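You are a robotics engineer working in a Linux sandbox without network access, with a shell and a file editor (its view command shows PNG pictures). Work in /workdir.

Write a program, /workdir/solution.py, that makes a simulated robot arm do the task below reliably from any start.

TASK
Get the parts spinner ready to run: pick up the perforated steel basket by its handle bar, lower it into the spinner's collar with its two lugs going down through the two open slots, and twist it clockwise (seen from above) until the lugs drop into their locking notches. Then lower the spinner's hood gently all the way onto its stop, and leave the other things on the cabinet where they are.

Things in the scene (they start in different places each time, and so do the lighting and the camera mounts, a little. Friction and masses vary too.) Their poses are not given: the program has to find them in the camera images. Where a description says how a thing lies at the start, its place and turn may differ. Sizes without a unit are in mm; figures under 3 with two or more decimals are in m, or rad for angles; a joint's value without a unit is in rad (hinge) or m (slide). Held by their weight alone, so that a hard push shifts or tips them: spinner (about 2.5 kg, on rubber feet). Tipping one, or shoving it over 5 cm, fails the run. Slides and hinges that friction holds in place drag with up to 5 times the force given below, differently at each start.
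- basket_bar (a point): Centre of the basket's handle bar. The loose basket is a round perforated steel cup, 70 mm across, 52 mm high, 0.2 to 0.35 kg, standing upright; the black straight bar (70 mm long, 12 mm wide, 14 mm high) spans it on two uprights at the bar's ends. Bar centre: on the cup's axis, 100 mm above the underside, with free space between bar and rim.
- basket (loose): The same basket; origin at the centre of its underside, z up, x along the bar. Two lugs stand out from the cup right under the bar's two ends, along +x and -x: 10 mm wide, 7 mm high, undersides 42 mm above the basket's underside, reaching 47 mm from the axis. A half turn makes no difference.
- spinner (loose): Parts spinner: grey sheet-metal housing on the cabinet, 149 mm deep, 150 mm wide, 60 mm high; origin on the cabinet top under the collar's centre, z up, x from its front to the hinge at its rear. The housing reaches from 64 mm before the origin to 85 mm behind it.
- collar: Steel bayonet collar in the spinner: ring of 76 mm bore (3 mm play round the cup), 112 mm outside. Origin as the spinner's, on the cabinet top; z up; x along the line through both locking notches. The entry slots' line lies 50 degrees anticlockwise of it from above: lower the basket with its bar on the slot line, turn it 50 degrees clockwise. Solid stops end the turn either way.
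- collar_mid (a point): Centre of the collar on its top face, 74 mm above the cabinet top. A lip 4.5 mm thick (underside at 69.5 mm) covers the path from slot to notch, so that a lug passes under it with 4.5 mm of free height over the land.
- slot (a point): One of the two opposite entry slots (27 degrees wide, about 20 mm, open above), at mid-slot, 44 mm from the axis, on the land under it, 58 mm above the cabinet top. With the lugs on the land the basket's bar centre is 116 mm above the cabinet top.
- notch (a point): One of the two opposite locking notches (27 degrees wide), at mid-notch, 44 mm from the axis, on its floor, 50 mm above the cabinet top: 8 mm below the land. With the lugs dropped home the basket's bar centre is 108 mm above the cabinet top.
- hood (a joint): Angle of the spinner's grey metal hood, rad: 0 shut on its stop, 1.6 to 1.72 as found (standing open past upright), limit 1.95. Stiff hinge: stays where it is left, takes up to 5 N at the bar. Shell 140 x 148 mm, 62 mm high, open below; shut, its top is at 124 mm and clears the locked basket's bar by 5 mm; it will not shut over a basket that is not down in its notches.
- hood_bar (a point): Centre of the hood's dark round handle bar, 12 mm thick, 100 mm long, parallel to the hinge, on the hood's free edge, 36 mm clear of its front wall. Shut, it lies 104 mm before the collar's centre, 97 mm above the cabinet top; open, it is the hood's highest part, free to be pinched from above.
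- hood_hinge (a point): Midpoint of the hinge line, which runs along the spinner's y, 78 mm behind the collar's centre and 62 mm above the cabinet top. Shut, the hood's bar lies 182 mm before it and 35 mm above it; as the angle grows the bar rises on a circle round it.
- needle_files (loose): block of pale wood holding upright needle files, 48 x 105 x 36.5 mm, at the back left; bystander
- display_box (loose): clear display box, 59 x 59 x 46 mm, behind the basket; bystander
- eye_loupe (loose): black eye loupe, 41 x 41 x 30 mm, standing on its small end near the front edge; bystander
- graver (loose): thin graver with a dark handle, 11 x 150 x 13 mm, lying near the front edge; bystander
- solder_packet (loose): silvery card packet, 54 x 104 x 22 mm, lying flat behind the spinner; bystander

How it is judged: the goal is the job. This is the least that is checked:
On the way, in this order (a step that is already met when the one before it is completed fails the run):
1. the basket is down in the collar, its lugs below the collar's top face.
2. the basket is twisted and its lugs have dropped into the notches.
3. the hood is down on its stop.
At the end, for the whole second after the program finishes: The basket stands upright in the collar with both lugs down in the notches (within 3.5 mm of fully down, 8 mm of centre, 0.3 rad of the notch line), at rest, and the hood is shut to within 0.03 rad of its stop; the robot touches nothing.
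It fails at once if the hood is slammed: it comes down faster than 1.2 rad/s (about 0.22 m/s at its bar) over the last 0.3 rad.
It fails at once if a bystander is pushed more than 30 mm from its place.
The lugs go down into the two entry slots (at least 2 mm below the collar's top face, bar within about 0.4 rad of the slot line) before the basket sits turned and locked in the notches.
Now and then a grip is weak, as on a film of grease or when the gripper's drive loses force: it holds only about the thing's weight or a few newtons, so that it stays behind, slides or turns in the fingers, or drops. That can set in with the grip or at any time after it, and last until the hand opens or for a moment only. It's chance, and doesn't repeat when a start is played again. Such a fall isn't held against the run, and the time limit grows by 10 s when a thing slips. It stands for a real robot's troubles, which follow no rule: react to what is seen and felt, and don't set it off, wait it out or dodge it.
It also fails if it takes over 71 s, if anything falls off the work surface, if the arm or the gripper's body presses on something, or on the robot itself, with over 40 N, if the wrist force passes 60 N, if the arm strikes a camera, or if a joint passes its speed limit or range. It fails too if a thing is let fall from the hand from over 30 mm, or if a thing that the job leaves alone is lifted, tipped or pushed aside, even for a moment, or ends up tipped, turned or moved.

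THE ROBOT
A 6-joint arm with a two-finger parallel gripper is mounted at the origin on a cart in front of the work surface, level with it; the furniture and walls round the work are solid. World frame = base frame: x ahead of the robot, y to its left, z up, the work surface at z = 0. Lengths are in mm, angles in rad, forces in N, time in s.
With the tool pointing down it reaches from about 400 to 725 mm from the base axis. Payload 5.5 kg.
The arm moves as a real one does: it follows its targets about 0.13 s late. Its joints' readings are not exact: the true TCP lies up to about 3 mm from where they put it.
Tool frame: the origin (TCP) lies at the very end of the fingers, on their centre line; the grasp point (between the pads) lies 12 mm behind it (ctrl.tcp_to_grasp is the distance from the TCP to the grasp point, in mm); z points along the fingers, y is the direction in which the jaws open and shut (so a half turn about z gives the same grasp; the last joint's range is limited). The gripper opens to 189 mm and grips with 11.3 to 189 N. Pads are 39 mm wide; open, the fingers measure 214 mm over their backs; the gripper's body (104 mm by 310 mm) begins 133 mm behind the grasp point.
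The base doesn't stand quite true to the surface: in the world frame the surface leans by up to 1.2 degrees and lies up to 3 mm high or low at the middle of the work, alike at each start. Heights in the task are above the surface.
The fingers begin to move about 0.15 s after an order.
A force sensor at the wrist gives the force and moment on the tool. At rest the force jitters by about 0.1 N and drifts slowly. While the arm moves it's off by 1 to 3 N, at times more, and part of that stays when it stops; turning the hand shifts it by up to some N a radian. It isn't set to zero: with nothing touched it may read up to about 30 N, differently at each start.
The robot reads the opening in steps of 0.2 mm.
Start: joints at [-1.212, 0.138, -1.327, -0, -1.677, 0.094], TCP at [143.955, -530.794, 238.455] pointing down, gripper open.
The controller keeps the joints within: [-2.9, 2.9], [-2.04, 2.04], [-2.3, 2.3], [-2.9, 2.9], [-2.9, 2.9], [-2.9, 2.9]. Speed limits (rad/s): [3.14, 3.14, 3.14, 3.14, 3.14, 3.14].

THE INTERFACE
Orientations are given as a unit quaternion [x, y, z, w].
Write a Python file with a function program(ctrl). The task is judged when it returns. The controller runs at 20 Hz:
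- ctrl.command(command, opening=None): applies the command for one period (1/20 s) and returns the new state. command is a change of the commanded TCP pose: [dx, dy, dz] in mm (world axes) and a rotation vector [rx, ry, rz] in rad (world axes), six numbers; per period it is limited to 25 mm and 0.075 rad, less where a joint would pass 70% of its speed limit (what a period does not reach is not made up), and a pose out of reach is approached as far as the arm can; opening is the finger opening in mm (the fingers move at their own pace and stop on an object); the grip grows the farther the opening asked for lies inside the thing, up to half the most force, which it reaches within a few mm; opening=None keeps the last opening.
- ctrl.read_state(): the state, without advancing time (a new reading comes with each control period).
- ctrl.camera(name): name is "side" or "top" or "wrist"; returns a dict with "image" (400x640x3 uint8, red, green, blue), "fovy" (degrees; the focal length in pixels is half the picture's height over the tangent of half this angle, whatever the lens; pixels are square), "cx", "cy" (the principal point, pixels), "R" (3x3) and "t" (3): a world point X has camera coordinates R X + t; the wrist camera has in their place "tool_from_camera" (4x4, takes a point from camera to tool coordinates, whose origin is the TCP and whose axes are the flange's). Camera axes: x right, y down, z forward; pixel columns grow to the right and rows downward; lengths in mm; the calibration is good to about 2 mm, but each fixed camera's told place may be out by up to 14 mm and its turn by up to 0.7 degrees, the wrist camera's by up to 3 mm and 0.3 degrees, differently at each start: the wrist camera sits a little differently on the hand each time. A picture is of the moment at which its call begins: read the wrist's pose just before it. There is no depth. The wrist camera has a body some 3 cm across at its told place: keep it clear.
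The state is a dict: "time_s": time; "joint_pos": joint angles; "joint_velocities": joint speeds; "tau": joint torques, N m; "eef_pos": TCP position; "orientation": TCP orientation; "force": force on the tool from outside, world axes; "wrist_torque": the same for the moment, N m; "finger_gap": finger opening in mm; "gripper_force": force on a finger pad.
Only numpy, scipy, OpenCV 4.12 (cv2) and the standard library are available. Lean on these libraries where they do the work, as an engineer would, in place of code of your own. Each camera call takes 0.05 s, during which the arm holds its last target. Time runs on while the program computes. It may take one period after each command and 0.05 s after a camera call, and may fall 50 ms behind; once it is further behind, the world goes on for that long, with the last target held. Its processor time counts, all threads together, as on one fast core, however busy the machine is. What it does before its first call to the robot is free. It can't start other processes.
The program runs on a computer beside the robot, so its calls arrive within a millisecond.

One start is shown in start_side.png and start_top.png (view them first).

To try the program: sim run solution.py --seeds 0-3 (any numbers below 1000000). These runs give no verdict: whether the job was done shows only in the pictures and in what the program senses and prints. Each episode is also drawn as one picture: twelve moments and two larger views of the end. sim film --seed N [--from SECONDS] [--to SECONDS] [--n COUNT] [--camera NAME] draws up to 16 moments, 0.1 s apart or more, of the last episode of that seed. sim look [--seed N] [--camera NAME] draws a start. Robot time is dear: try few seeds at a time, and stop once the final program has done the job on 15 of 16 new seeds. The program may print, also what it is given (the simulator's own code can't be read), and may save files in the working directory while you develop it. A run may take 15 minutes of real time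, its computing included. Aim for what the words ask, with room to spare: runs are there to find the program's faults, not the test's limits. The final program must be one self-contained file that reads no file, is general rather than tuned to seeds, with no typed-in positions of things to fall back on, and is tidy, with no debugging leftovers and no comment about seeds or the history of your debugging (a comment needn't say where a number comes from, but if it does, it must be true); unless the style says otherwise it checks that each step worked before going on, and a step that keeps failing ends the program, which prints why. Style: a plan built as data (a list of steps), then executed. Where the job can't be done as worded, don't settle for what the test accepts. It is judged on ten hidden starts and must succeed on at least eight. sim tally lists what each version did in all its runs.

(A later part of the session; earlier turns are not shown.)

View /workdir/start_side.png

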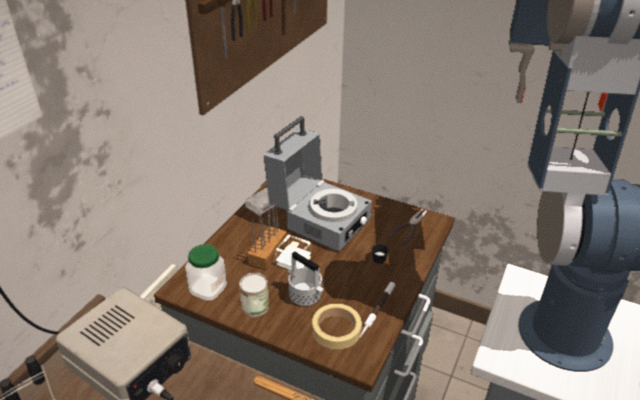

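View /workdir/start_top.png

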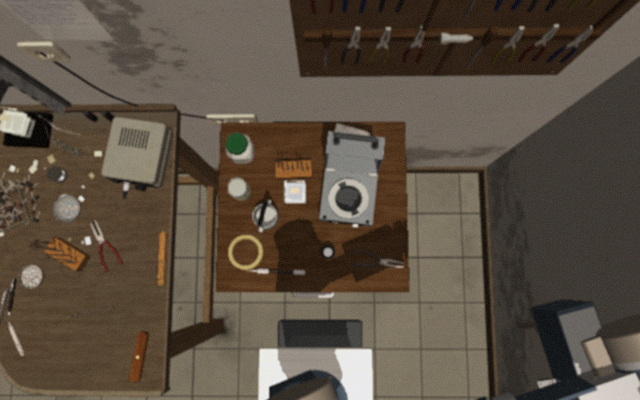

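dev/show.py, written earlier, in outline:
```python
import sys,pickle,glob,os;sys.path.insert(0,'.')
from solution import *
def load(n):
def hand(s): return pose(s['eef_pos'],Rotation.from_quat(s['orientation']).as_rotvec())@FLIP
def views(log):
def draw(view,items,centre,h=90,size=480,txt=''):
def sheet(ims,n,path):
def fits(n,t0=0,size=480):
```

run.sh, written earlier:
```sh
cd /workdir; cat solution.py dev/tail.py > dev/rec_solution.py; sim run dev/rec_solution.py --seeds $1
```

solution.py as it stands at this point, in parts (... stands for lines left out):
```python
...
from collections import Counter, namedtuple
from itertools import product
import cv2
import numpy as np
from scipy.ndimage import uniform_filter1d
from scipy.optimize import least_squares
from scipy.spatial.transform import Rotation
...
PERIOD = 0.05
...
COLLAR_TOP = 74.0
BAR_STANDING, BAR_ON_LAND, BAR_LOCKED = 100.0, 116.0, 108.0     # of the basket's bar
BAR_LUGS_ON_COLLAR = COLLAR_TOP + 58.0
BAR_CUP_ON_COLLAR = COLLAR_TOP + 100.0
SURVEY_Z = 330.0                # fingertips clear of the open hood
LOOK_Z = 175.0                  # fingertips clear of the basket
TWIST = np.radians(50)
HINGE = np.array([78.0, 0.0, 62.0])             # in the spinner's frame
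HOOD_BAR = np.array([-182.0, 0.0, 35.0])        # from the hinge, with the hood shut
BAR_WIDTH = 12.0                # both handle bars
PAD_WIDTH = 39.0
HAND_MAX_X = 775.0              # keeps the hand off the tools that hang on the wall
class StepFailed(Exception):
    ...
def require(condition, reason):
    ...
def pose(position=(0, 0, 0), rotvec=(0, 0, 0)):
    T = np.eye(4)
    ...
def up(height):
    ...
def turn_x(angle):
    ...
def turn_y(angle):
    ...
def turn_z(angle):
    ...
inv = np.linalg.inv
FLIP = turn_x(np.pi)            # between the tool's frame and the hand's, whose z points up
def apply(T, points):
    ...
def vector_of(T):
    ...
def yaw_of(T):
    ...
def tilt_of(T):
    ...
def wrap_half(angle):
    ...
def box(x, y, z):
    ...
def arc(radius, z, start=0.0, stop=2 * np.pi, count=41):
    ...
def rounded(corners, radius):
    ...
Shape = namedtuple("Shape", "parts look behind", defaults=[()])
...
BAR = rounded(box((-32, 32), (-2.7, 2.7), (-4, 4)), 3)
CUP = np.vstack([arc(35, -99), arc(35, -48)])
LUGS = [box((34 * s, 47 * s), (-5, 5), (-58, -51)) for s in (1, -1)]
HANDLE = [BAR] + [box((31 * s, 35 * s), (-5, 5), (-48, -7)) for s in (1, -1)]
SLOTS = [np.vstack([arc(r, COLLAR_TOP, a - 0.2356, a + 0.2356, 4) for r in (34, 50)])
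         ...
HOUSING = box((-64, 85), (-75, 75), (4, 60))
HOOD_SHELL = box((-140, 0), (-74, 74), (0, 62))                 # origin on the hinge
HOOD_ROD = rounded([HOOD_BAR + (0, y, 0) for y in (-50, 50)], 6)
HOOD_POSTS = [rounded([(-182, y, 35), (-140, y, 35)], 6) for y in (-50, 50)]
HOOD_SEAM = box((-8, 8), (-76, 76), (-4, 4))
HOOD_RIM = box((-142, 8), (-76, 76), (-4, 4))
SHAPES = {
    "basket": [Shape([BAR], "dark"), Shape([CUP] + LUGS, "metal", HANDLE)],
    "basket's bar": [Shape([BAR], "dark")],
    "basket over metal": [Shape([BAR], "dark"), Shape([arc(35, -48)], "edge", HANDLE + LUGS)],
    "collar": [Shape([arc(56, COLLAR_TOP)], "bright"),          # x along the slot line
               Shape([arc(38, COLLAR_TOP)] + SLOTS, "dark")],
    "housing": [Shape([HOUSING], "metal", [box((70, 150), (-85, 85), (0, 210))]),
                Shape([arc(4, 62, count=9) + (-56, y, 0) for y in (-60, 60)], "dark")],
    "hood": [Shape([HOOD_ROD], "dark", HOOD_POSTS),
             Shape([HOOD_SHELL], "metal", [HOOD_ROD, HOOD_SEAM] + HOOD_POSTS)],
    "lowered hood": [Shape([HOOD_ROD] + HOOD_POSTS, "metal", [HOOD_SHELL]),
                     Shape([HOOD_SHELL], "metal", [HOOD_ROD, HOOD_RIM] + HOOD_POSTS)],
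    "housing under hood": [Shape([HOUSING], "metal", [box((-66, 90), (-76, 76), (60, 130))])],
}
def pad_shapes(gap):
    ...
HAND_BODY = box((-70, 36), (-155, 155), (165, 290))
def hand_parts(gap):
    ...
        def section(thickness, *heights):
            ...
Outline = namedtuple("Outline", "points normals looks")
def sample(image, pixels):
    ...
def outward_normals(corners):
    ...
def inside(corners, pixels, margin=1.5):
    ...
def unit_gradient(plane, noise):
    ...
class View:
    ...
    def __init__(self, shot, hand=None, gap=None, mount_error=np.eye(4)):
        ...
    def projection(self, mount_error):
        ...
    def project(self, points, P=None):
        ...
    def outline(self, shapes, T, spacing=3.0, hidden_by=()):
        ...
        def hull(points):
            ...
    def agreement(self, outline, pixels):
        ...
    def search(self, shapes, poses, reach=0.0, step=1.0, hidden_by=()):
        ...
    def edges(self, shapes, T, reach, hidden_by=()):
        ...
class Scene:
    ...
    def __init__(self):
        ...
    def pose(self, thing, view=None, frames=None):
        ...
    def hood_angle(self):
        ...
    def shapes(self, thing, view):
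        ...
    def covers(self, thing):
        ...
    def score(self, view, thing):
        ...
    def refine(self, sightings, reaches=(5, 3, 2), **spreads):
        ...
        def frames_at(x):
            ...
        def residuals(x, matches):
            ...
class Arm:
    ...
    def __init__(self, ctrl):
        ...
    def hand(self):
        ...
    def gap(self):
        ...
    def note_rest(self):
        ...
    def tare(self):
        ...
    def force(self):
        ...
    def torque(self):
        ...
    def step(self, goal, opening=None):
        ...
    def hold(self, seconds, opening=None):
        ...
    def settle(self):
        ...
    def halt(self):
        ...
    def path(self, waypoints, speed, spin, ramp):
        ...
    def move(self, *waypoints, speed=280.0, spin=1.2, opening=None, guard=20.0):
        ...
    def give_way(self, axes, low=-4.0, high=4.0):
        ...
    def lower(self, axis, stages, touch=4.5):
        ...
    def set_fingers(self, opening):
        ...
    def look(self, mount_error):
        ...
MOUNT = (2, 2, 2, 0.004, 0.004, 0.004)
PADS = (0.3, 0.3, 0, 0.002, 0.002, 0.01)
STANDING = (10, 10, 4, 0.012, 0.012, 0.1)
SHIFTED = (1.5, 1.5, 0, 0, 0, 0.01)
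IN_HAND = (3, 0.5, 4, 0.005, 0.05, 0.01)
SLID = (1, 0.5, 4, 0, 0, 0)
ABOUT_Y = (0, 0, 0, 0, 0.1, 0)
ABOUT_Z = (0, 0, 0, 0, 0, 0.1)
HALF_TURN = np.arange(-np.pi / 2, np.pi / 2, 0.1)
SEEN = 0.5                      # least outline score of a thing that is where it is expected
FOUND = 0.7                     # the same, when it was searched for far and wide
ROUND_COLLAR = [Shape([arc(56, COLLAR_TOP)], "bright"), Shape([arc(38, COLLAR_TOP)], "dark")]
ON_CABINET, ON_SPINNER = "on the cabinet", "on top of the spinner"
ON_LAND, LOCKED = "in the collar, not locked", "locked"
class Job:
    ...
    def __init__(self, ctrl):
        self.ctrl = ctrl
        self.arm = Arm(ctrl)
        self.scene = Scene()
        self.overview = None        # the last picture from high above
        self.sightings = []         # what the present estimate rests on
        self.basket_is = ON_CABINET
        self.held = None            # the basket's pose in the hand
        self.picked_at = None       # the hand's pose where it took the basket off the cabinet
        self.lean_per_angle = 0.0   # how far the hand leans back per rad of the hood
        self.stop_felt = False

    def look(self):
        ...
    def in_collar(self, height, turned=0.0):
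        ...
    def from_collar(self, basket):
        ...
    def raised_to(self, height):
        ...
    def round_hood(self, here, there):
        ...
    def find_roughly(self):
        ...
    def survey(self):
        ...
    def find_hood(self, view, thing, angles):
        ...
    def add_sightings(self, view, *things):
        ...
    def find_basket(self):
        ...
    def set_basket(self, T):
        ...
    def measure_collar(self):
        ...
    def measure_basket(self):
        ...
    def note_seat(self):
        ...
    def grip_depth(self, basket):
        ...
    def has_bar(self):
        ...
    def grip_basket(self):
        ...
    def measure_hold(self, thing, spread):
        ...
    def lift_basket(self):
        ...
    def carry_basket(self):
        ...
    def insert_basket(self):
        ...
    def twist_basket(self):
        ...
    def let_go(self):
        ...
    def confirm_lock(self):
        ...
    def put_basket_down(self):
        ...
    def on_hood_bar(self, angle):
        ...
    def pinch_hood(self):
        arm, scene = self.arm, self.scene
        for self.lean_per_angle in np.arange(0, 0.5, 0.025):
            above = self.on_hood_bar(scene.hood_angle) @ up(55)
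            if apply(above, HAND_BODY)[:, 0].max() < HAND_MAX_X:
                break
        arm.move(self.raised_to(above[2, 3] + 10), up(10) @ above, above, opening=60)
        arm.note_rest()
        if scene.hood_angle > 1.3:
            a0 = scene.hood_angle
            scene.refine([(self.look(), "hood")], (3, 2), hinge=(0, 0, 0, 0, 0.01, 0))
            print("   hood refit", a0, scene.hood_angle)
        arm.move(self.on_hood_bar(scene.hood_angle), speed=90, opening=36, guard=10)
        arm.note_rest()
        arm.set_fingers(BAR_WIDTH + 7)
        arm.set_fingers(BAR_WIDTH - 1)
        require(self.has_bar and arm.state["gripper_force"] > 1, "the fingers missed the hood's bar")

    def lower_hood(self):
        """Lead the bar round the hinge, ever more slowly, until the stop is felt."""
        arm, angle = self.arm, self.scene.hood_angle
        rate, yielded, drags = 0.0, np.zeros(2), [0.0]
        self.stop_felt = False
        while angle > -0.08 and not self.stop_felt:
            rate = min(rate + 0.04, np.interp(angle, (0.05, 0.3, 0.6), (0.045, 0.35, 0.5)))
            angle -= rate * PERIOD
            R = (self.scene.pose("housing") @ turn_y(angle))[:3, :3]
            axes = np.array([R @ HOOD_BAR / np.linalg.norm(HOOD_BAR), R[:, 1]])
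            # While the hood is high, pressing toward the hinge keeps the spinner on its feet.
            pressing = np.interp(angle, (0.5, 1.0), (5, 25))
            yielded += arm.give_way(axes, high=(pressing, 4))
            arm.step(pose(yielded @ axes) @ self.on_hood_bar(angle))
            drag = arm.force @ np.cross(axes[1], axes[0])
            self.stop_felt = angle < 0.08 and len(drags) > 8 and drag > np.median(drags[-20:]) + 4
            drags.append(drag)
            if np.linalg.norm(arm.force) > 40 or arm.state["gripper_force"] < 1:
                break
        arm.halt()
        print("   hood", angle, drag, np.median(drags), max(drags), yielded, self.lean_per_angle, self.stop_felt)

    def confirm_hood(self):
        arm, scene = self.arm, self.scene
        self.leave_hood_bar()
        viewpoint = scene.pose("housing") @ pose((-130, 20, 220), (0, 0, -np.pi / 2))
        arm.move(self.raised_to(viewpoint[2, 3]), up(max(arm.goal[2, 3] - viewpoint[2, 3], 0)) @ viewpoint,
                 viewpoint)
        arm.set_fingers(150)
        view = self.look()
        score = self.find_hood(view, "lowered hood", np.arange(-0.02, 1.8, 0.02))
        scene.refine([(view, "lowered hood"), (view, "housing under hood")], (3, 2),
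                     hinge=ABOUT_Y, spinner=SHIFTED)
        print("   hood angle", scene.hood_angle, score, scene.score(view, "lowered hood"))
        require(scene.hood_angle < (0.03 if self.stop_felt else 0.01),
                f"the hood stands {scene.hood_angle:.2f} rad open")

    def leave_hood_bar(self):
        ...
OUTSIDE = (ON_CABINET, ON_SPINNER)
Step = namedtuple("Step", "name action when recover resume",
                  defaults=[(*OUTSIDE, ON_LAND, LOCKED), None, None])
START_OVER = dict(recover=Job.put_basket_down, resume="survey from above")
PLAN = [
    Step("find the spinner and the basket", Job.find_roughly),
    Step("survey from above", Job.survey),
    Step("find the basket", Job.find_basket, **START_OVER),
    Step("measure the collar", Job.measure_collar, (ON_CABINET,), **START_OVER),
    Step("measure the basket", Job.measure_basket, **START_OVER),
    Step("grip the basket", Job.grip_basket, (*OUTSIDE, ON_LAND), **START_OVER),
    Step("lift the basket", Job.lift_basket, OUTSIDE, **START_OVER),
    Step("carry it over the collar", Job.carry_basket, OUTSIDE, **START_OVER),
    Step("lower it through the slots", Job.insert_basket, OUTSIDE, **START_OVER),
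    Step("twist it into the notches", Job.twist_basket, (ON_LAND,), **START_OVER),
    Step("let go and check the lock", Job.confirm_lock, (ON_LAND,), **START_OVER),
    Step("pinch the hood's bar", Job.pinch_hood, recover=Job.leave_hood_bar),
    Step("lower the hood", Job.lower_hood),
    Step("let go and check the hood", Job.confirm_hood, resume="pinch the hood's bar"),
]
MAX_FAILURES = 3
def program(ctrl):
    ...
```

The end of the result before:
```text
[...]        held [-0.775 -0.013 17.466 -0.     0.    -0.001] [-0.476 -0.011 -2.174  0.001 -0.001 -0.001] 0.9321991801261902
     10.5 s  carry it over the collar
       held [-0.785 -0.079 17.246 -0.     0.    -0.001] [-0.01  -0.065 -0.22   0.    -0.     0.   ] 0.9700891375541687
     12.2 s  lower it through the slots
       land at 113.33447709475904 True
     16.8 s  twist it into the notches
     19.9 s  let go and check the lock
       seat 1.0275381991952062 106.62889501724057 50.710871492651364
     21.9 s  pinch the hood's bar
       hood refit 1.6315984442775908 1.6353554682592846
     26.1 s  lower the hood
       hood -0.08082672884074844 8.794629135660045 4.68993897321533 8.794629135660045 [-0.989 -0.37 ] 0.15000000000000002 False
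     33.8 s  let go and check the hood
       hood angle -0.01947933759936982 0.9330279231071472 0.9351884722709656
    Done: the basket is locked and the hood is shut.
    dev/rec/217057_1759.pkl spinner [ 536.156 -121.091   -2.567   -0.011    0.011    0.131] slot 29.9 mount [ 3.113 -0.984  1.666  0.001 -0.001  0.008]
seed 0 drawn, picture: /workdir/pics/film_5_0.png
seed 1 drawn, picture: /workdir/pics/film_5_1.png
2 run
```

```bash
cd /workdir; python3 - <<'E'
import sys;sys.path.insert(0,'dev')
from show import *
a=fits('dev/rec/217053_1760.pkl',11,380);b=fits('dev/rec/217057_1759.pkl',10,380)
sheet(a[-5:]+b[-5:],5,'dev/v.png')
E
python3 dev/show.py dev/rec/217053_1760.pkl 17.9 21.6 3; echo;python3 dev/show.py dev/rec/217057_1759.pkl 25.2 34.3 4
```

View /workdir/dev/v.png

View /workdir/pics/film_5_1.png

```text
17.93 [ 468.06 -108.62   95.33] [-0.02  0.11 -1.12] yaw 21.5 F [0. 0. 0.] T 0.00 gap 11.4 gf 94
18.08 [ 468.05 -108.63   94.45] [-0.02  0.11 -1.11] yaw 21.5 F [ 0.36 -0.06 -0.18] T 0.01 gap 11.4 gf 94
18.23 [ 468.04 -108.64   93.56] [-0.02  0.11 -1.12] yaw 21.5 F [-0.21 -0.69  0.6 ] T 0.01 gap 11.4 gf 94
18.38 [ 468.26 -108.96   93.36] [-0.18  0.28  0.05] yaw 21.5 F [0.07 0.34 6.61] T 0.02 gap 11.4 gf 94
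18.53 [ 468.25 -108.96   93.35] [-0.17  0.28  0.07] yaw 21.6 F [-0.06 -0.39  3.01] T 0.01 gap 12.6 gf 0
18.68 [ 468.22 -109.1    93.34] [-0.13  0.41  0.07] yaw 21.5 F [-0.09 -0.43  2.63] T 0.02 gap 12.8 gf 0
18.83 [ 468.2  -109.18   93.34] [-0.11  0.48  0.07] yaw 21.2 F [-0.16  0.2   2.82] T 0.01 gap 12.8 gf 0
18.98 [ 468.2  -109.17   93.34] [-0.11  0.46  0.07] yaw 19.6 F [ 0.31 -0.29  2.37] T 0.02 gap 12.8 gf 0
19.13 [ 468.2  -109.18   93.34] [-0.1   0.43  0.07] yaw 16.7 F [-0.08  0.02  2.76] T 0.02 gap 13.1 gf 0
19.28 [ 468.2  -109.17   93.34] [-0.09  0.4   0.07] yaw 13.0 F [-0.42  1.    2.33] T 0.03 gap 13.1 gf 0
19.43 [ 468.2  -109.17   93.34] [-0.09  0.37  0.07] yaw 9.1 F [0.2  1.75 2.77] T 0.03 gap 13.1 gf 0
19.58 [ 468.16 -109.61   93.4 ] [-0.04  0.77  0.01] yaw 5.3 F [1.27 2.14 1.81] T 0.03 gap 13.1 gf 0
19.73 [ 468.13 -109.9    93.44] [-0.01  1.03 -0.03] yaw 1.4 F [0.4  2.52 2.26] T 0.03 gap 13.1 gf 0
19.88 [ 468.11 -110.17   93.48] [ 0.01  1.27 -0.07] yaw -2.5 F [0.25 2.63 1.41] T 0.03 gap 13.1 gf 0
20.03 [ 468.09 -110.45   93.52] [ 0.05  1.53 -0.11] yaw -6.4 F [1.21 3.24 1.68] T 0.04 gap 13.1 gf 0
20.18 [ 468.06 -110.72   93.56] [ 0.08  1.76 -0.15] yaw -10.3 F [1.45 3.65 2.17] T 0.04 gap 13.1 gf 0
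20.33 [ 468.04 -111.01   93.61] [ 0.11  2.03 -0.19] yaw -14.2 F [2.09 3.98 1.69] T 0.04 gap 13.1 gf 0
20.48 [ 468.06 -111.07   93.65] [ 0.09  2.05 -0.23] yaw -18.1 F [1.78 4.58 1.85] T 0.04 gap 13.1 gf 0
20.63 [ 468.12 -111.08   93.69] [ 0.04  2.03 -0.28] yaw -22.0 F [3.07 4.28 1.55] T 0.04 gap 13.1 gf 0
20.78 [ 468.17 -111.05   93.72] [-0.01  1.98 -0.31] yaw -25.7 F [3.34 5.39 1.74] T 0.05 gap 13.1 gf 0
20.93 [ 468.19 -110.93   93.73] [-0.02  1.84 -0.32] yaw -28.7 F [2.83 5.59 1.81] T 0.03 gap 12.8 gf 0
21.08 [ 468.34 -110.69   93.82] [-0.17  1.59 -0.41] yaw -30.3 F [3.46 4.79 2.31] T 0.04 gap 12.8 gf 0
21.23 [ 468.53 -109.92   93.84] [-0.37  0.82 -0.42] yaw -30.8 F [3.76 5.35 2.56] T 0.05 gap 12.8 gf 0
21.38 [ 468.29 -109.46   93.85] [-0.12  0.36 -0.43] yaw -30.8 F [3.33 5.54 2.76] T 0.05 gap 12.8 gf 0
21.53 [ 468.27 -109.27   93.85] [-0.1   0.18 -0.43] yaw -30.8 F [3.35 5.71 2.7 ] T 0.05 gap 12.8 gf 0

25.22 [ 666.33 -101.36  218.37] [ 0.58  0.14 -2.51] yaw -82.3 F [0. 0. 0.] T 0.00 gap 36.1 gf 0
25.42 [ 666.91 -101.32  216.46] [-0.01  0.1  -0.59] yaw -82.3 F [-0.65 -0.14  0.51] T 0.01 gap 36.1 gf 0
25.62 [ 666.95 -101.33  216.38] [-0.05  0.11 -0.51] yaw -82.3 F [-0.31 -0.05  0.49] T -0.00 gap 22.7 gf 0
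25.82 [ 666.93 -101.33  216.31] [-0.02  0.1  -0.45] yaw -82.3 F [-0.35 -0.19  0.5 ] T 0.00 gap 19.0 gf 0
26.02 [ 666.92 -101.32  216.29] [-0.01  0.1  -0.42] yaw -82.3 F [-0.35 -0.07  0.34] T 0.01 gap 12.1 gf 0
26.22 [ 666.89 -101.47  216.29] [-1.06  0.1  -0.14] yaw -82.3 F [-1.06  1.6  -0.94] T 0.20 gap 11.4 gf 15
26.42 [ 666.32 -101.42  216.28] [-7.03 -0.82  1.44] yaw -82.3 F [ 9.16  0.38 10.22] T 0.08 gap 11.4 gf 15
26.62 [ 659.69 -102.01  218.  ] [-12.87  -1.89   2.07] yaw -82.3 F [ 9.9  -4.    6.62] T -0.24 gap 11.4 gf 15
26.82 [ 644.87 -103.79  220.18] [-15.86  -2.74   1.75] yaw -82.2 F [ 8.11 -5.72  6.56] T -0.27 gap 11.4 gf 9
27.02 [ 626.36 -106.19  221.26] [-16.01  -3.02   0.8 ] yaw -82.2 F [ 7.42 -2.78  7.72] T -0.14 gap 11.1 gf 5
27.22 [ 607.6  -108.48  220.7 ] [-15.85  -3.27  -0.35] yaw -82.2 F [ 6.2  -1.35  8.46] T -0.02 gap 11.1 gf 4
27.42 [ 588.91 -110.88  218.24] [-15.51  -3.4   -1.43] yaw -82.2 F [ 5.11 -0.28  8.45] T 0.02 gap 11.1 gf 4
27.62 [ 570.5  -113.35  213.86] [-15.01  -3.41  -2.38] yaw -82.2 F [4.67 0.61 7.57] T 0.06 gap 11.1 gf 4
27.82 [ 552.64 -115.81  207.74] [-14.45  -3.36  -3.34] yaw -82.2 F [3.22 0.21 6.74] T 0.07 gap 11.1 gf 4
28.02 [ 535.47 -118.22  199.94] [-13.8   -3.29  -4.3 ] yaw -82.2 F [4.15 0.94 5.86] T 0.08 gap 11.1 gf 4
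28.22 [ 517.93 -120.71  190.74] [-11.83  -3.01  -5.42] yaw -82.2 F [6.58 3.31 0.46] T 0.14 gap 11.1 gf 4
28.42 [ 500.23 -123.02  179.63] [-8.4  -2.76 -6.34] yaw -82.2 F [ 7.74  0.59 -2.  ] T 0.09 gap 11.1 gf 4
28.62 [ 486.12 -125.03  167.28] [-7.13 -2.62 -7.08] yaw -82.2 F [3.5  2.   3.02] T 0.16 gap 11.1 gf 4
28.82 [ 474.23 -127.03  154.7 ] [-5.94 -2.2  -7.31] yaw -82.2 F [4.72 4.42 2.72] T 0.19 gap 11.1 gf 5
29.02 [ 464.36 -128.67  142.14] [-4.73 -1.86 -7.1 ] yaw -82.2 F [5.4  3.47 2.51] T 0.17 gap 11.1 gf 5
29.22 [ 456.4  -129.98  130.08] [-3.72 -1.61 -6.75] yaw -82.2 F [3.82 3.59 1.96] T 0.15 gap 11.1 gf 5
29.42 [ 450.25 -130.99  119.15] [-2.7  -1.39 -5.93] yaw -82.2 F [6.08 3.58 2.19] T 0.15 gap 11.1 gf 5
29.62 [ 446.28 -131.7   110.98] [-2.2  -1.24 -5.84] yaw -82.2 F [6.11 3.46 2.33] T 0.16 gap 11.1 gf 6
29.82 [ 443.55 -132.23  104.53] [-1.92 -1.1  -5.78] yaw -82.2 F [4.84 3.61 2.36] T 0.15 gap 11.1 gf 5
30.02 [ 441.31 -132.66   98.73] [-1.45 -0.96 -4.99] yaw -82.2 F [5.23 3.36 2.79] T 0.13 gap 11.1 gf 5
30.22 [ 439.68 -132.99   94.14] [-1.11 -0.85 -4.33] yaw -82.2 F [4.69 3.71 2.81] T 0.13 gap 11.1 gf 4
30.42 [ 438.49 -133.24   90.55] [-0.87 -0.76 -3.81] yaw -82.2 F [5.12 3.57 2.93] T 0.13 gap 11.1 gf 4
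30.62 [ 437.61 -133.43   87.75] [-0.68 -0.68 -3.4 ] yaw -82.1 F [4.63 3.08 3.75] T 0.12 gap 11.1 gf 4
30.82 [ 436.96 -133.57   85.55] [-0.55 -0.63 -3.07] yaw -82.1 F [4.34 3.08 3.52] T 0.12 gap 11.1 gf 4
31.02 [ 436.46 -133.69   83.81] [-0.48 -0.58 -2.94] yaw -82.1 F [4.34 3.24 3.15] T 0.11 gap 11.1 gf 4
31.22 [ 436.02 -133.81   82.19] [-0.45 -0.54 -2.93] yaw -82.1 F [4.1  3.76 3.71] T 0.11 gap 11.1 gf 4
31.42 [ 435.59 -133.92   80.57] [-0.42 -0.5  -2.93] yaw -82.1 F [4.35 3.3  3.81] T 0.11 gap 11.1 gf 4
31.62 [ 435.17 -134.03   78.94] [-0.39 -0.46 -2.93] yaw -82.1 F [3.9  3.87 3.15] T 0.09 gap 11.1 gf 4
31.82 [ 434.77 -134.14   77.32] [-0.36 -0.41 -2.93] yaw -82.1 F [3.51 3.9  3.81] T 0.10 gap 11.1 gf 4
32.02 [ 434.38 -134.25   75.69] [-0.32 -0.36 -2.92] yaw -82.1 F [3.9  4.08 3.4 ] T 0.11 gap 11.1 gf 4
32.22 [ 434.03 -134.34   73.99] [-0.29 -0.33 -2.85] yaw -82.1 F [2.8  3.07 3.88] T 0.09 gap 11.1 gf 4
32.42 [ 433.54 -134.43   71.46] [-0.09 -0.3  -1.97] yaw -82.2 F [1.64 2.74 6.01] T 0.10 gap 11.1 gf 4
32.62 [ 433.57 -134.98   69.82] [-0.41  0.19 -1.96] yaw -82.2 F [2.78 1.12 6.74] T 0.10 gap 11.1 gf 4
32.82 [ 433.58 -135.18   68.29] [-0.68  0.34 -2.07] yaw -82.2 F [4.35 1.05 7.12] T 0.11 gap 11.1 gf 4
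33.02 [ 433.56 -135.28   66.74] [-0.93  0.39 -2.15] yaw -82.2 F [4.87 0.5  7.76] T 0.11 gap 11.1 gf 4
33.22 [ 433.55 -135.35   65.17] [-1.16  0.41 -2.23] yaw -82.2 F [5.92 0.68 8.  ] T 0.11 gap 11.1 gf 4
33.42 [ 433.54 -135.4    63.59] [-1.29  0.43 -2.31] yaw -82.2 F [6.66 0.64 7.53] T 0.11 gap 11.1 gf 4
33.62 [ 433.53 -135.44   61.97] [-1.36  0.44 -2.35] yaw -82.2 F [7.   0.79 8.07] T 0.11 gap 11.1 gf 4
33.82 [ 433.42 -135.48   60.48] [0.1  0.03 0.68] yaw -82.2 F [10.88  1.31  9.79] T 0.12 gap 11.1 gf 5
34.02 [ 432.55 -135.57   59.44] [0.97 0.12 1.71] yaw -82.3 F [ 0.69 -0.52 -0.37] T 0.04 gap 27.7 gf 0
34.22 [ 431.15 -135.49   59.18] [2.37 0.04 1.97] yaw -82.3 F [ 0.43 -0.46  0.12] T 0.04 gap 33.8 gf 0
```

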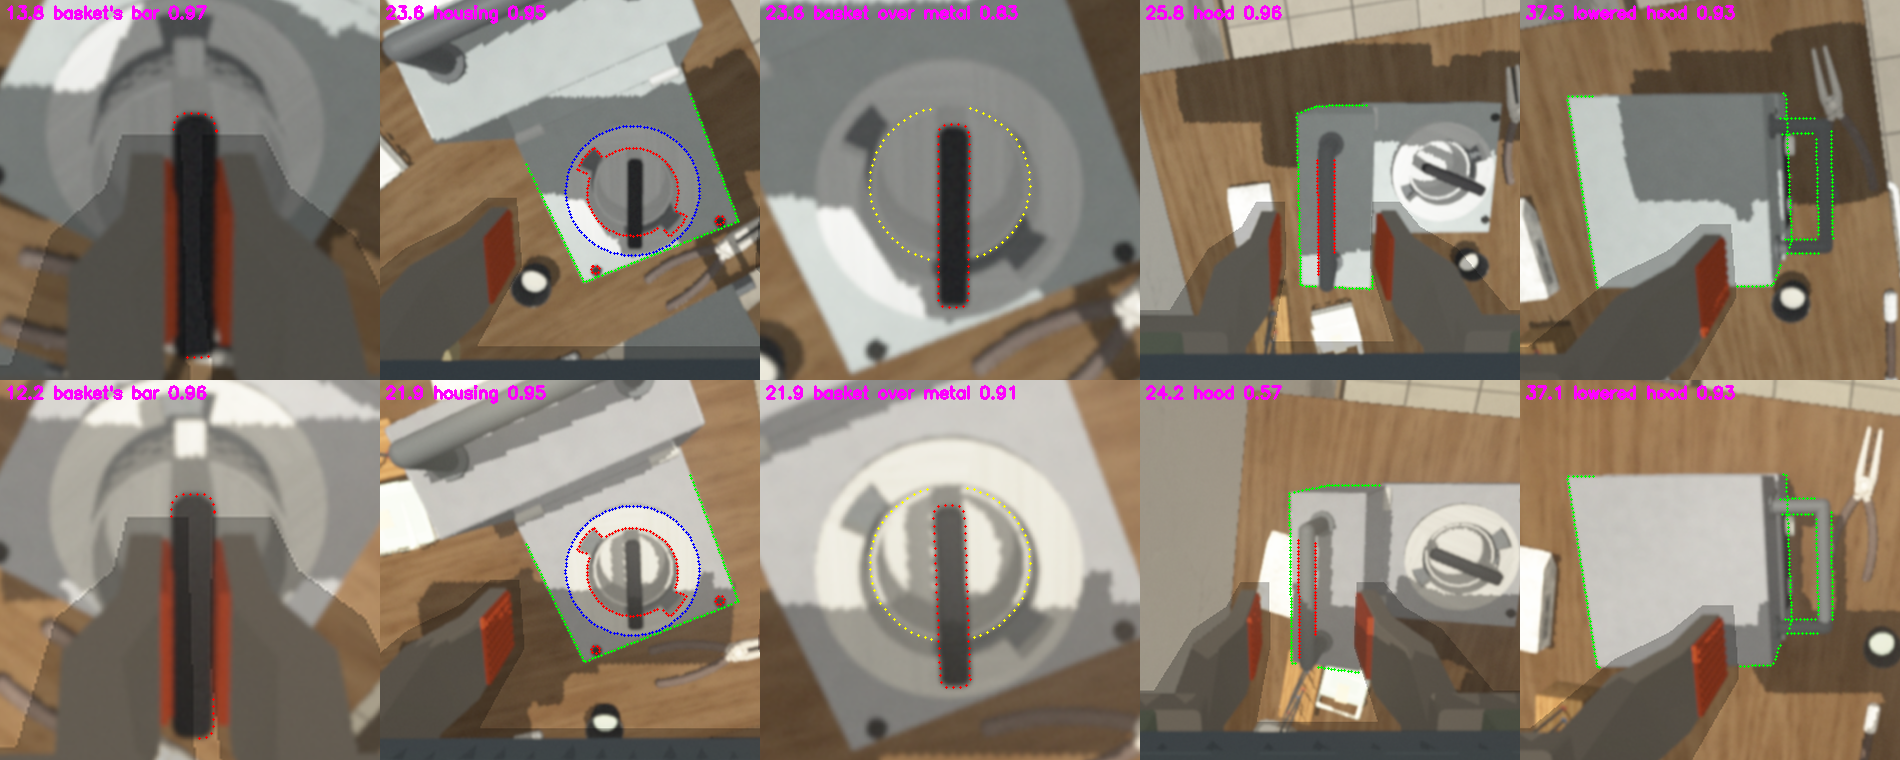

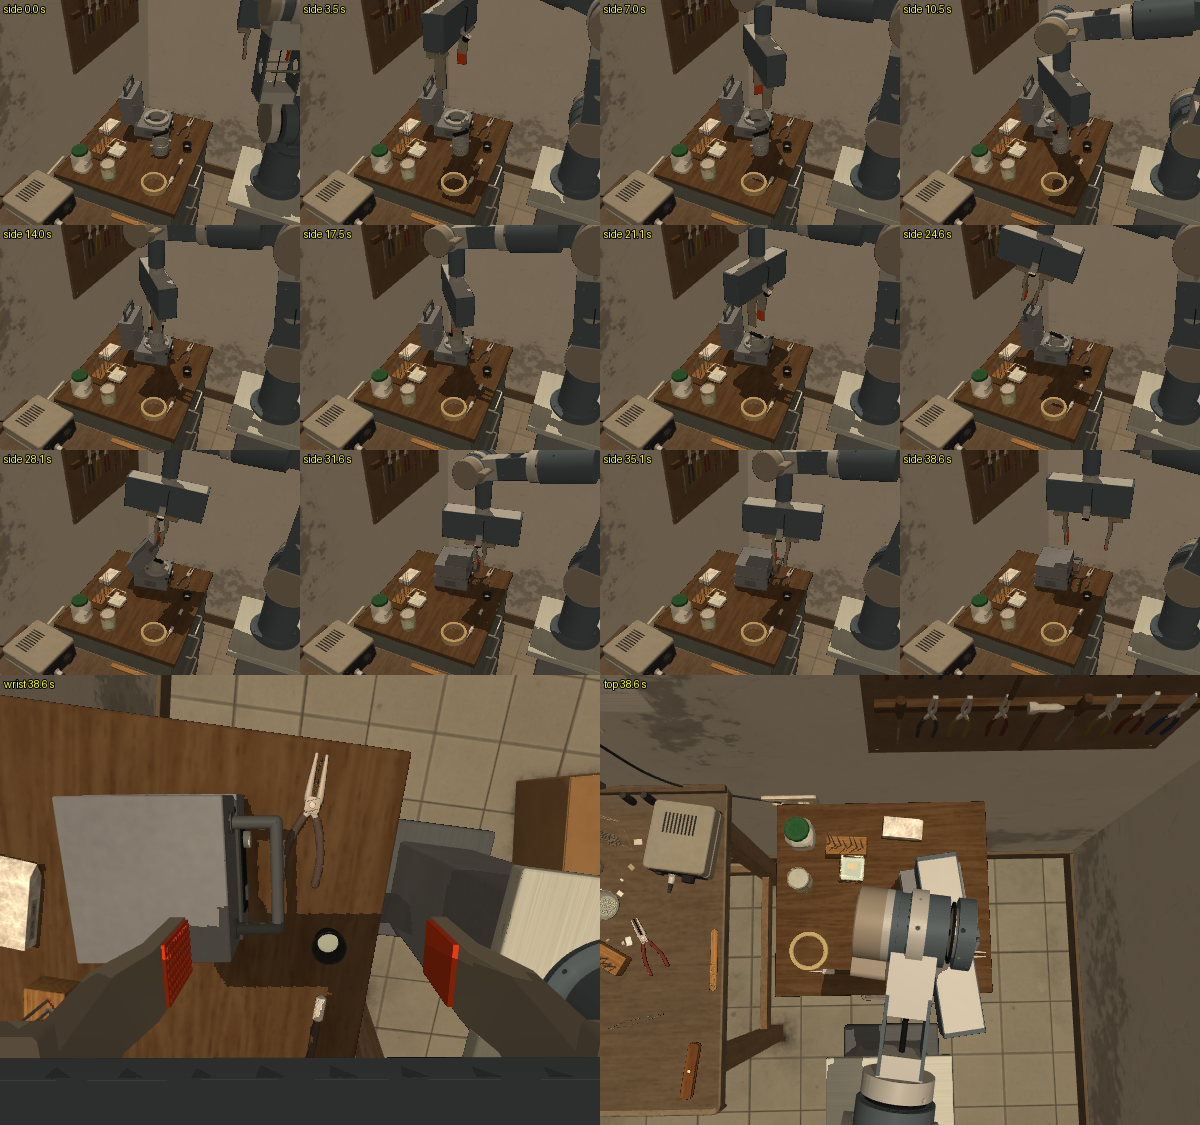

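```bash
cd /workdir; python3 - <<'E'
s=open('solution.py').read()
def rep(a,b):
    global s
    assert s.count(a)==1,(s.count(a),a)
    s=s.replace(a,b)
rep("rate, yielded, drags = 0.0, np.zeros(2), [0.0]","rate, yielded = 0.0, np.zeros(2)")
rep('''            self.stop_felt = angle < 0.08 and len(drags) > 8 and drag > np.median(drags[-20:]) + 4
            drags.append(drag)
''','''            if angle > 0.08:
                self.drags.append(drag)
            else:
                self.stop_felt = drag > np.median(self.drags[-20:]) + 4
''')
rep("np.median(drags), max(drags)","np.median(self.drags), max(self.drags), arm.state['gripper_force']")
rep("        self.stop_felt = False\n\n","        self.drags = [0.0]          # forces it took to move the hood\n        self.stop_felt = False\n\n")
rep("angle > -0.08 and","angle > -0.06 and")
rep("(0.03 if self.stop_felt else 0.01)","(0.02 if self.stop_felt else 0.0)")
rep("BAR_WIDTH - 1)","BAR_WIDTH - 1.3)")
open('solution.py','w').write(s)
E
bash dev/run.sh 2-7 | grep -vE "s  (find the|survey|measure|let go|pinch|twist|carry)"
```

```text
seed 2: ran (38.0 s, 1.95 s of it while the program computed)
  peaks (forces smoothed over 0.04 s; joint_speed as a share of its limit): {'wrist_N': 20.4, 'joint_speed': 0.54}
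  printed:
       table score 0.7769209742546082 0.940217912197113
      8.2 s  grip the basket
     10.1 s  lift the basket
       held [-0.49  -0.018 19.782  0.002 -0.001 -0.004] [-0.401 -0.018  0.261  0.002 -0.002 -0.005] 0.945480227470398
       held [-0.777 -0.271 19.001  0.002 -0.001 -0.004] [-0.287 -0.255 -0.78   0.    -0.    -0.   ] 0.939374566078186
     13.1 s  lower it through the slots
       land at 114.43872042611596 True
       seat 1.594384121176484 105.34414117387973 51.62945165414436
       hood refit 1.6707502483274441 1.669469741019474
     26.9 s  lower the hood
       hood -0.019255579480233792 8.604974218517313 5.497636261723505 11.291061648296091 11.047018021345139 [-0.685  0.112] 0.17500000000000002 True
       hood angle -0.00939197541525617 0.8327983617782593 0.828582763671875
    Done: the basket is locked and the hood is shut.
    dev/rec/217177_1861.pkl spinner [ 536.385 -126.161   -2.784   -0.011    0.008   -0.125] slot 30.0 mount [ 1.344 -1.721  0.521  0.001 -0.004  0.005]
seed 3: ran (38.15 s, 2.0 s of it while the program computed)
  peaks (forces smoothed over 0.04 s; joint_speed as a share of its limit): {'wrist_N': 15.4, 'joint_speed': 0.5}
  printed:
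       table score 0.7174182534217834 0.9537062644958496
      8.3 s  grip the basket
     10.2 s  lift the basket
       held [-0.146 -0.082 19.867  0.001 -0.    -0.004] [-0.287 -0.082  0.305  0.002 -0.001 -0.004] 0.9337931275367737
       held [-0.748 -0.168 18.738  0.001 -0.    -0.004] [-0.603 -0.089 -1.129 -0.    -0.    -0.   ] 0.9656058549880981
     13.1 s  lower it through the slots
       land at 114.69359918591287 True
       seat 1.5802159284075317 106.4913558888096 51.42181363545918
       hood refit 1.5999859489864836 1.6000043505662351
     26.9 s  lower the hood
       hood -0.032269042167113654 10.740937133501866 3.486118734525985 6.349665589454169 11.57047837972641 [-2.125  0.39 ] 0.17500000000000002 True
       hood angle -0.020310255312360453 0.9371722340583801 0.9371259808540344
    Done: the basket is locked and the hood is shut.
    dev/rec/217171_1859.pkl spinner [ 546.497 -155.598   -2.619   -0.01     0.018    0.019] slot 30.0 mount [ 1.296  0.158  2.555  0.002 -0.     0.008]
seed 4: ran (38.72 s, 2.07 s of it while the program computed)
  peaks (forces smoothed over 0.04 s; joint_speed as a share of its limit): {'wrist_N': 15.94, 'joint_speed': 0.53}
  printed:
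       table score 0.6685353517532349 0.9448971152305603
      8.5 s  grip the basket
     10.5 s  lift the basket
       held [-1.435 -0.127 18.869  0.001 -0.005 -0.004] [-1.298 -0.126 -0.646  0.002 -0.006 -0.004] 0.9475183486938477
       held [-1.452 -0.267 18.433  0.001 -0.005 -0.004] [-0.019 -0.141 -0.435 -0.    -0.     0.   ] 0.9425336122512817
     13.6 s  lower it through the slots
       land at 114.06933237673388 True
       seat 1.249811770675706 107.03409254058906 52.70272640529673
       hood refit 1.6656026827253718 1.6635467604045726
     27.4 s  lower the hood
       hood -0.028777963554158445 8.905348247867254 5.7409434956384064 8.67968649608161 10.992622375488281 [-0.464  0.949] 0.15000000000000002 True
       hood angle -0.01550404044701192 0.8421152830123901 0.8522605895996094
    Done: the basket is locked and the hood is shut.
    dev/rec/217175_1866.pkl spinner [ 528.087 -152.509   -2.955   -0.003    0.015   -0.127] slot 29.9 mount [ 1.649  1.265 -0.663  0.002 -0.002  0.01 ]
seed 5: ran (49.24 s, 3.29 s of it while the program computed)
  peaks (forces smoothed over 0.04 s; joint_speed as a share of its limit): {'wrist_N': 18.74, 'joint_speed': 0.39}
  printed:
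       table score 0.844074010848999 0.947747528553009
      8.2 s  grip the basket
     10.1 s  lift the basket
       held [ 0.175 -0.144 17.209 -0.     0.013 -0.001] [ 0.093 -0.145 -2.305 -0.     0.012 -0.001] 0.9611720442771912
       held [-0.435 -0.155 16.147 -0.     0.013 -0.001] [-0.595 -0.011 -1.069 -0.    -0.    -0.   ] 0.9788282513618469
     13.1 s  lower it through the slots
       land at 113.3995261613649 True
       seat 3.5678720044312393 113.0971301360083 52.27757183397265
             failed: the basket is in the collar, not locked
       table score 0.45678916573524475 0.4286523461341858
       spinner score 0.8596534132957458
       seat 3.3747837916582624 113.6688835736983 52.297118616838155
     28.7 s  grip the basket
       seat 1.9832916653309731 107.11935860421353 52.73640406578352
       hood refit 1.5877495923130576 1.5883154329023026
     37.9 s  lower the hood
       hood -0.033299620182372175 12.113812410181785 5.963730113523822 8.6974682219229 10.556957870721817 [0.    0.214] 0.0 True
       hood angle -0.01866011572483425 0.9500637054443359 0.9480035901069641
    Done: the basket is locked and the hood is shut.
    dev/rec/217192_1862.pkl spinner [ 485.747 -122.664   -2.478   -0.005    0.024   -0.061] slot 29.9 mount [-0.103  3.058  0.814  0.003  0.     0.002]
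seed 6: ran (39.29 s, 1.94 s of it while the program computed)
  peaks (forces smoothed over 0.04 s; joint_speed as a share of its limit): {'wrist_N': 19.07, 'joint_speed': 0.39}
  printed:
       table score 0.7422885298728943 0.9424618482589722
      8.6 s  grip the basket
     10.3 s  lift the basket
       held [-0.056 -0.008  5.956  0.     0.005 -0.002] [-0.029 -0.008 -1.53   0.     0.004 -0.003] 0.9578352570533752
       held [-0.5   -0.026  4.929  0.     0.005 -0.002] [-0.438 -0.019 -1.03   0.    -0.     0.   ] 0.9742965698242188
     13.7 s  lower it through the slots
       land at 114.06730992021099 True
       seat 0.7922737885237873 107.23286798645037 51.32681543749605
       hood refit 1.715366651472529 1.716644453260094
     27.5 s  lower the hood
       hood -0.044253945314106306 14.33850193176518 5.388531713053894 10.170988133729038 11.868610382080078 [-0.398 -1.341] 0.025 True
       hood angle -0.020741664395170372 0.882752001285553 0.8811508417129517
    Done: the basket is locked and the hood is shut.
    dev/rec/217222_1892.pkl spinner [ 473.487 -149.845   -1.705   -0.002    0.012   -0.032] slot 30.1 mount [ 0.065 -0.748  3.805 -0.001  0.     0.005]
seed 7: ran (37.57 s, 2.07 s of it while the program computed)
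  peaks (forces smoothed over 0.04 s; joint_speed as a share of its limit): {'wrist_N': 19.07, 'joint_speed': 0.39}
  printed:
       table score 0.8479292988777161 0.9432019591331482
      7.7 s  grip the basket
      9.6 s  lift the basket
       held [-0.405 -0.218 18.556 -0.003  0.005 -0.001] [-0.306 -0.217 -1.031 -0.003  0.004 -0.001] 0.9149772524833679
       held [-0.942 -0.142 16.943 -0.003  0.005 -0.001] [-0.529  0.082 -1.615  0.    -0.    -0.   ] 0.9752750396728516
     12.5 s  lower it through the slots
       land at 114.01506143811812 True
       seat 1.834370627854192 106.59363646023527 52.43629497572082
       hood refit 1.6298766564266236 1.6335904280264164
     26.4 s  lower the hood
       hood -0.022491969980389652 14.419458273263848 5.235242523258898 7.899245997827963 11.003417896354222 [-0.48   0.103] 0.0 True
       hood angle -0.00811492278847619 0.9294780492782593 0.9404184222221375
    Done: the basket is locked and the hood is shut.
    dev/rec/217227_1900.pkl spinner [ 477.11  -132.309   -2.626   -0.013    0.014   -0.087] slot 29.9 mount [ 2.516  0.389  2.128  0.002 -0.004  0.009]
seed 2 drawn, picture: /workdir/pics/film_11_2.png
seed 3 drawn, picture: /workdir/pics/film_11_3.png
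seed 4 drawn, picture: /workdir/pics/film_11_4.png
seed 5 drawn, picture: /workdir/pics/film_11_5.png
seed 6 drawn, picture: /workdir/pics/film_11_6.png
seed 7 drawn, picture: /workdir/pics/film_11_7.png
6 run
```

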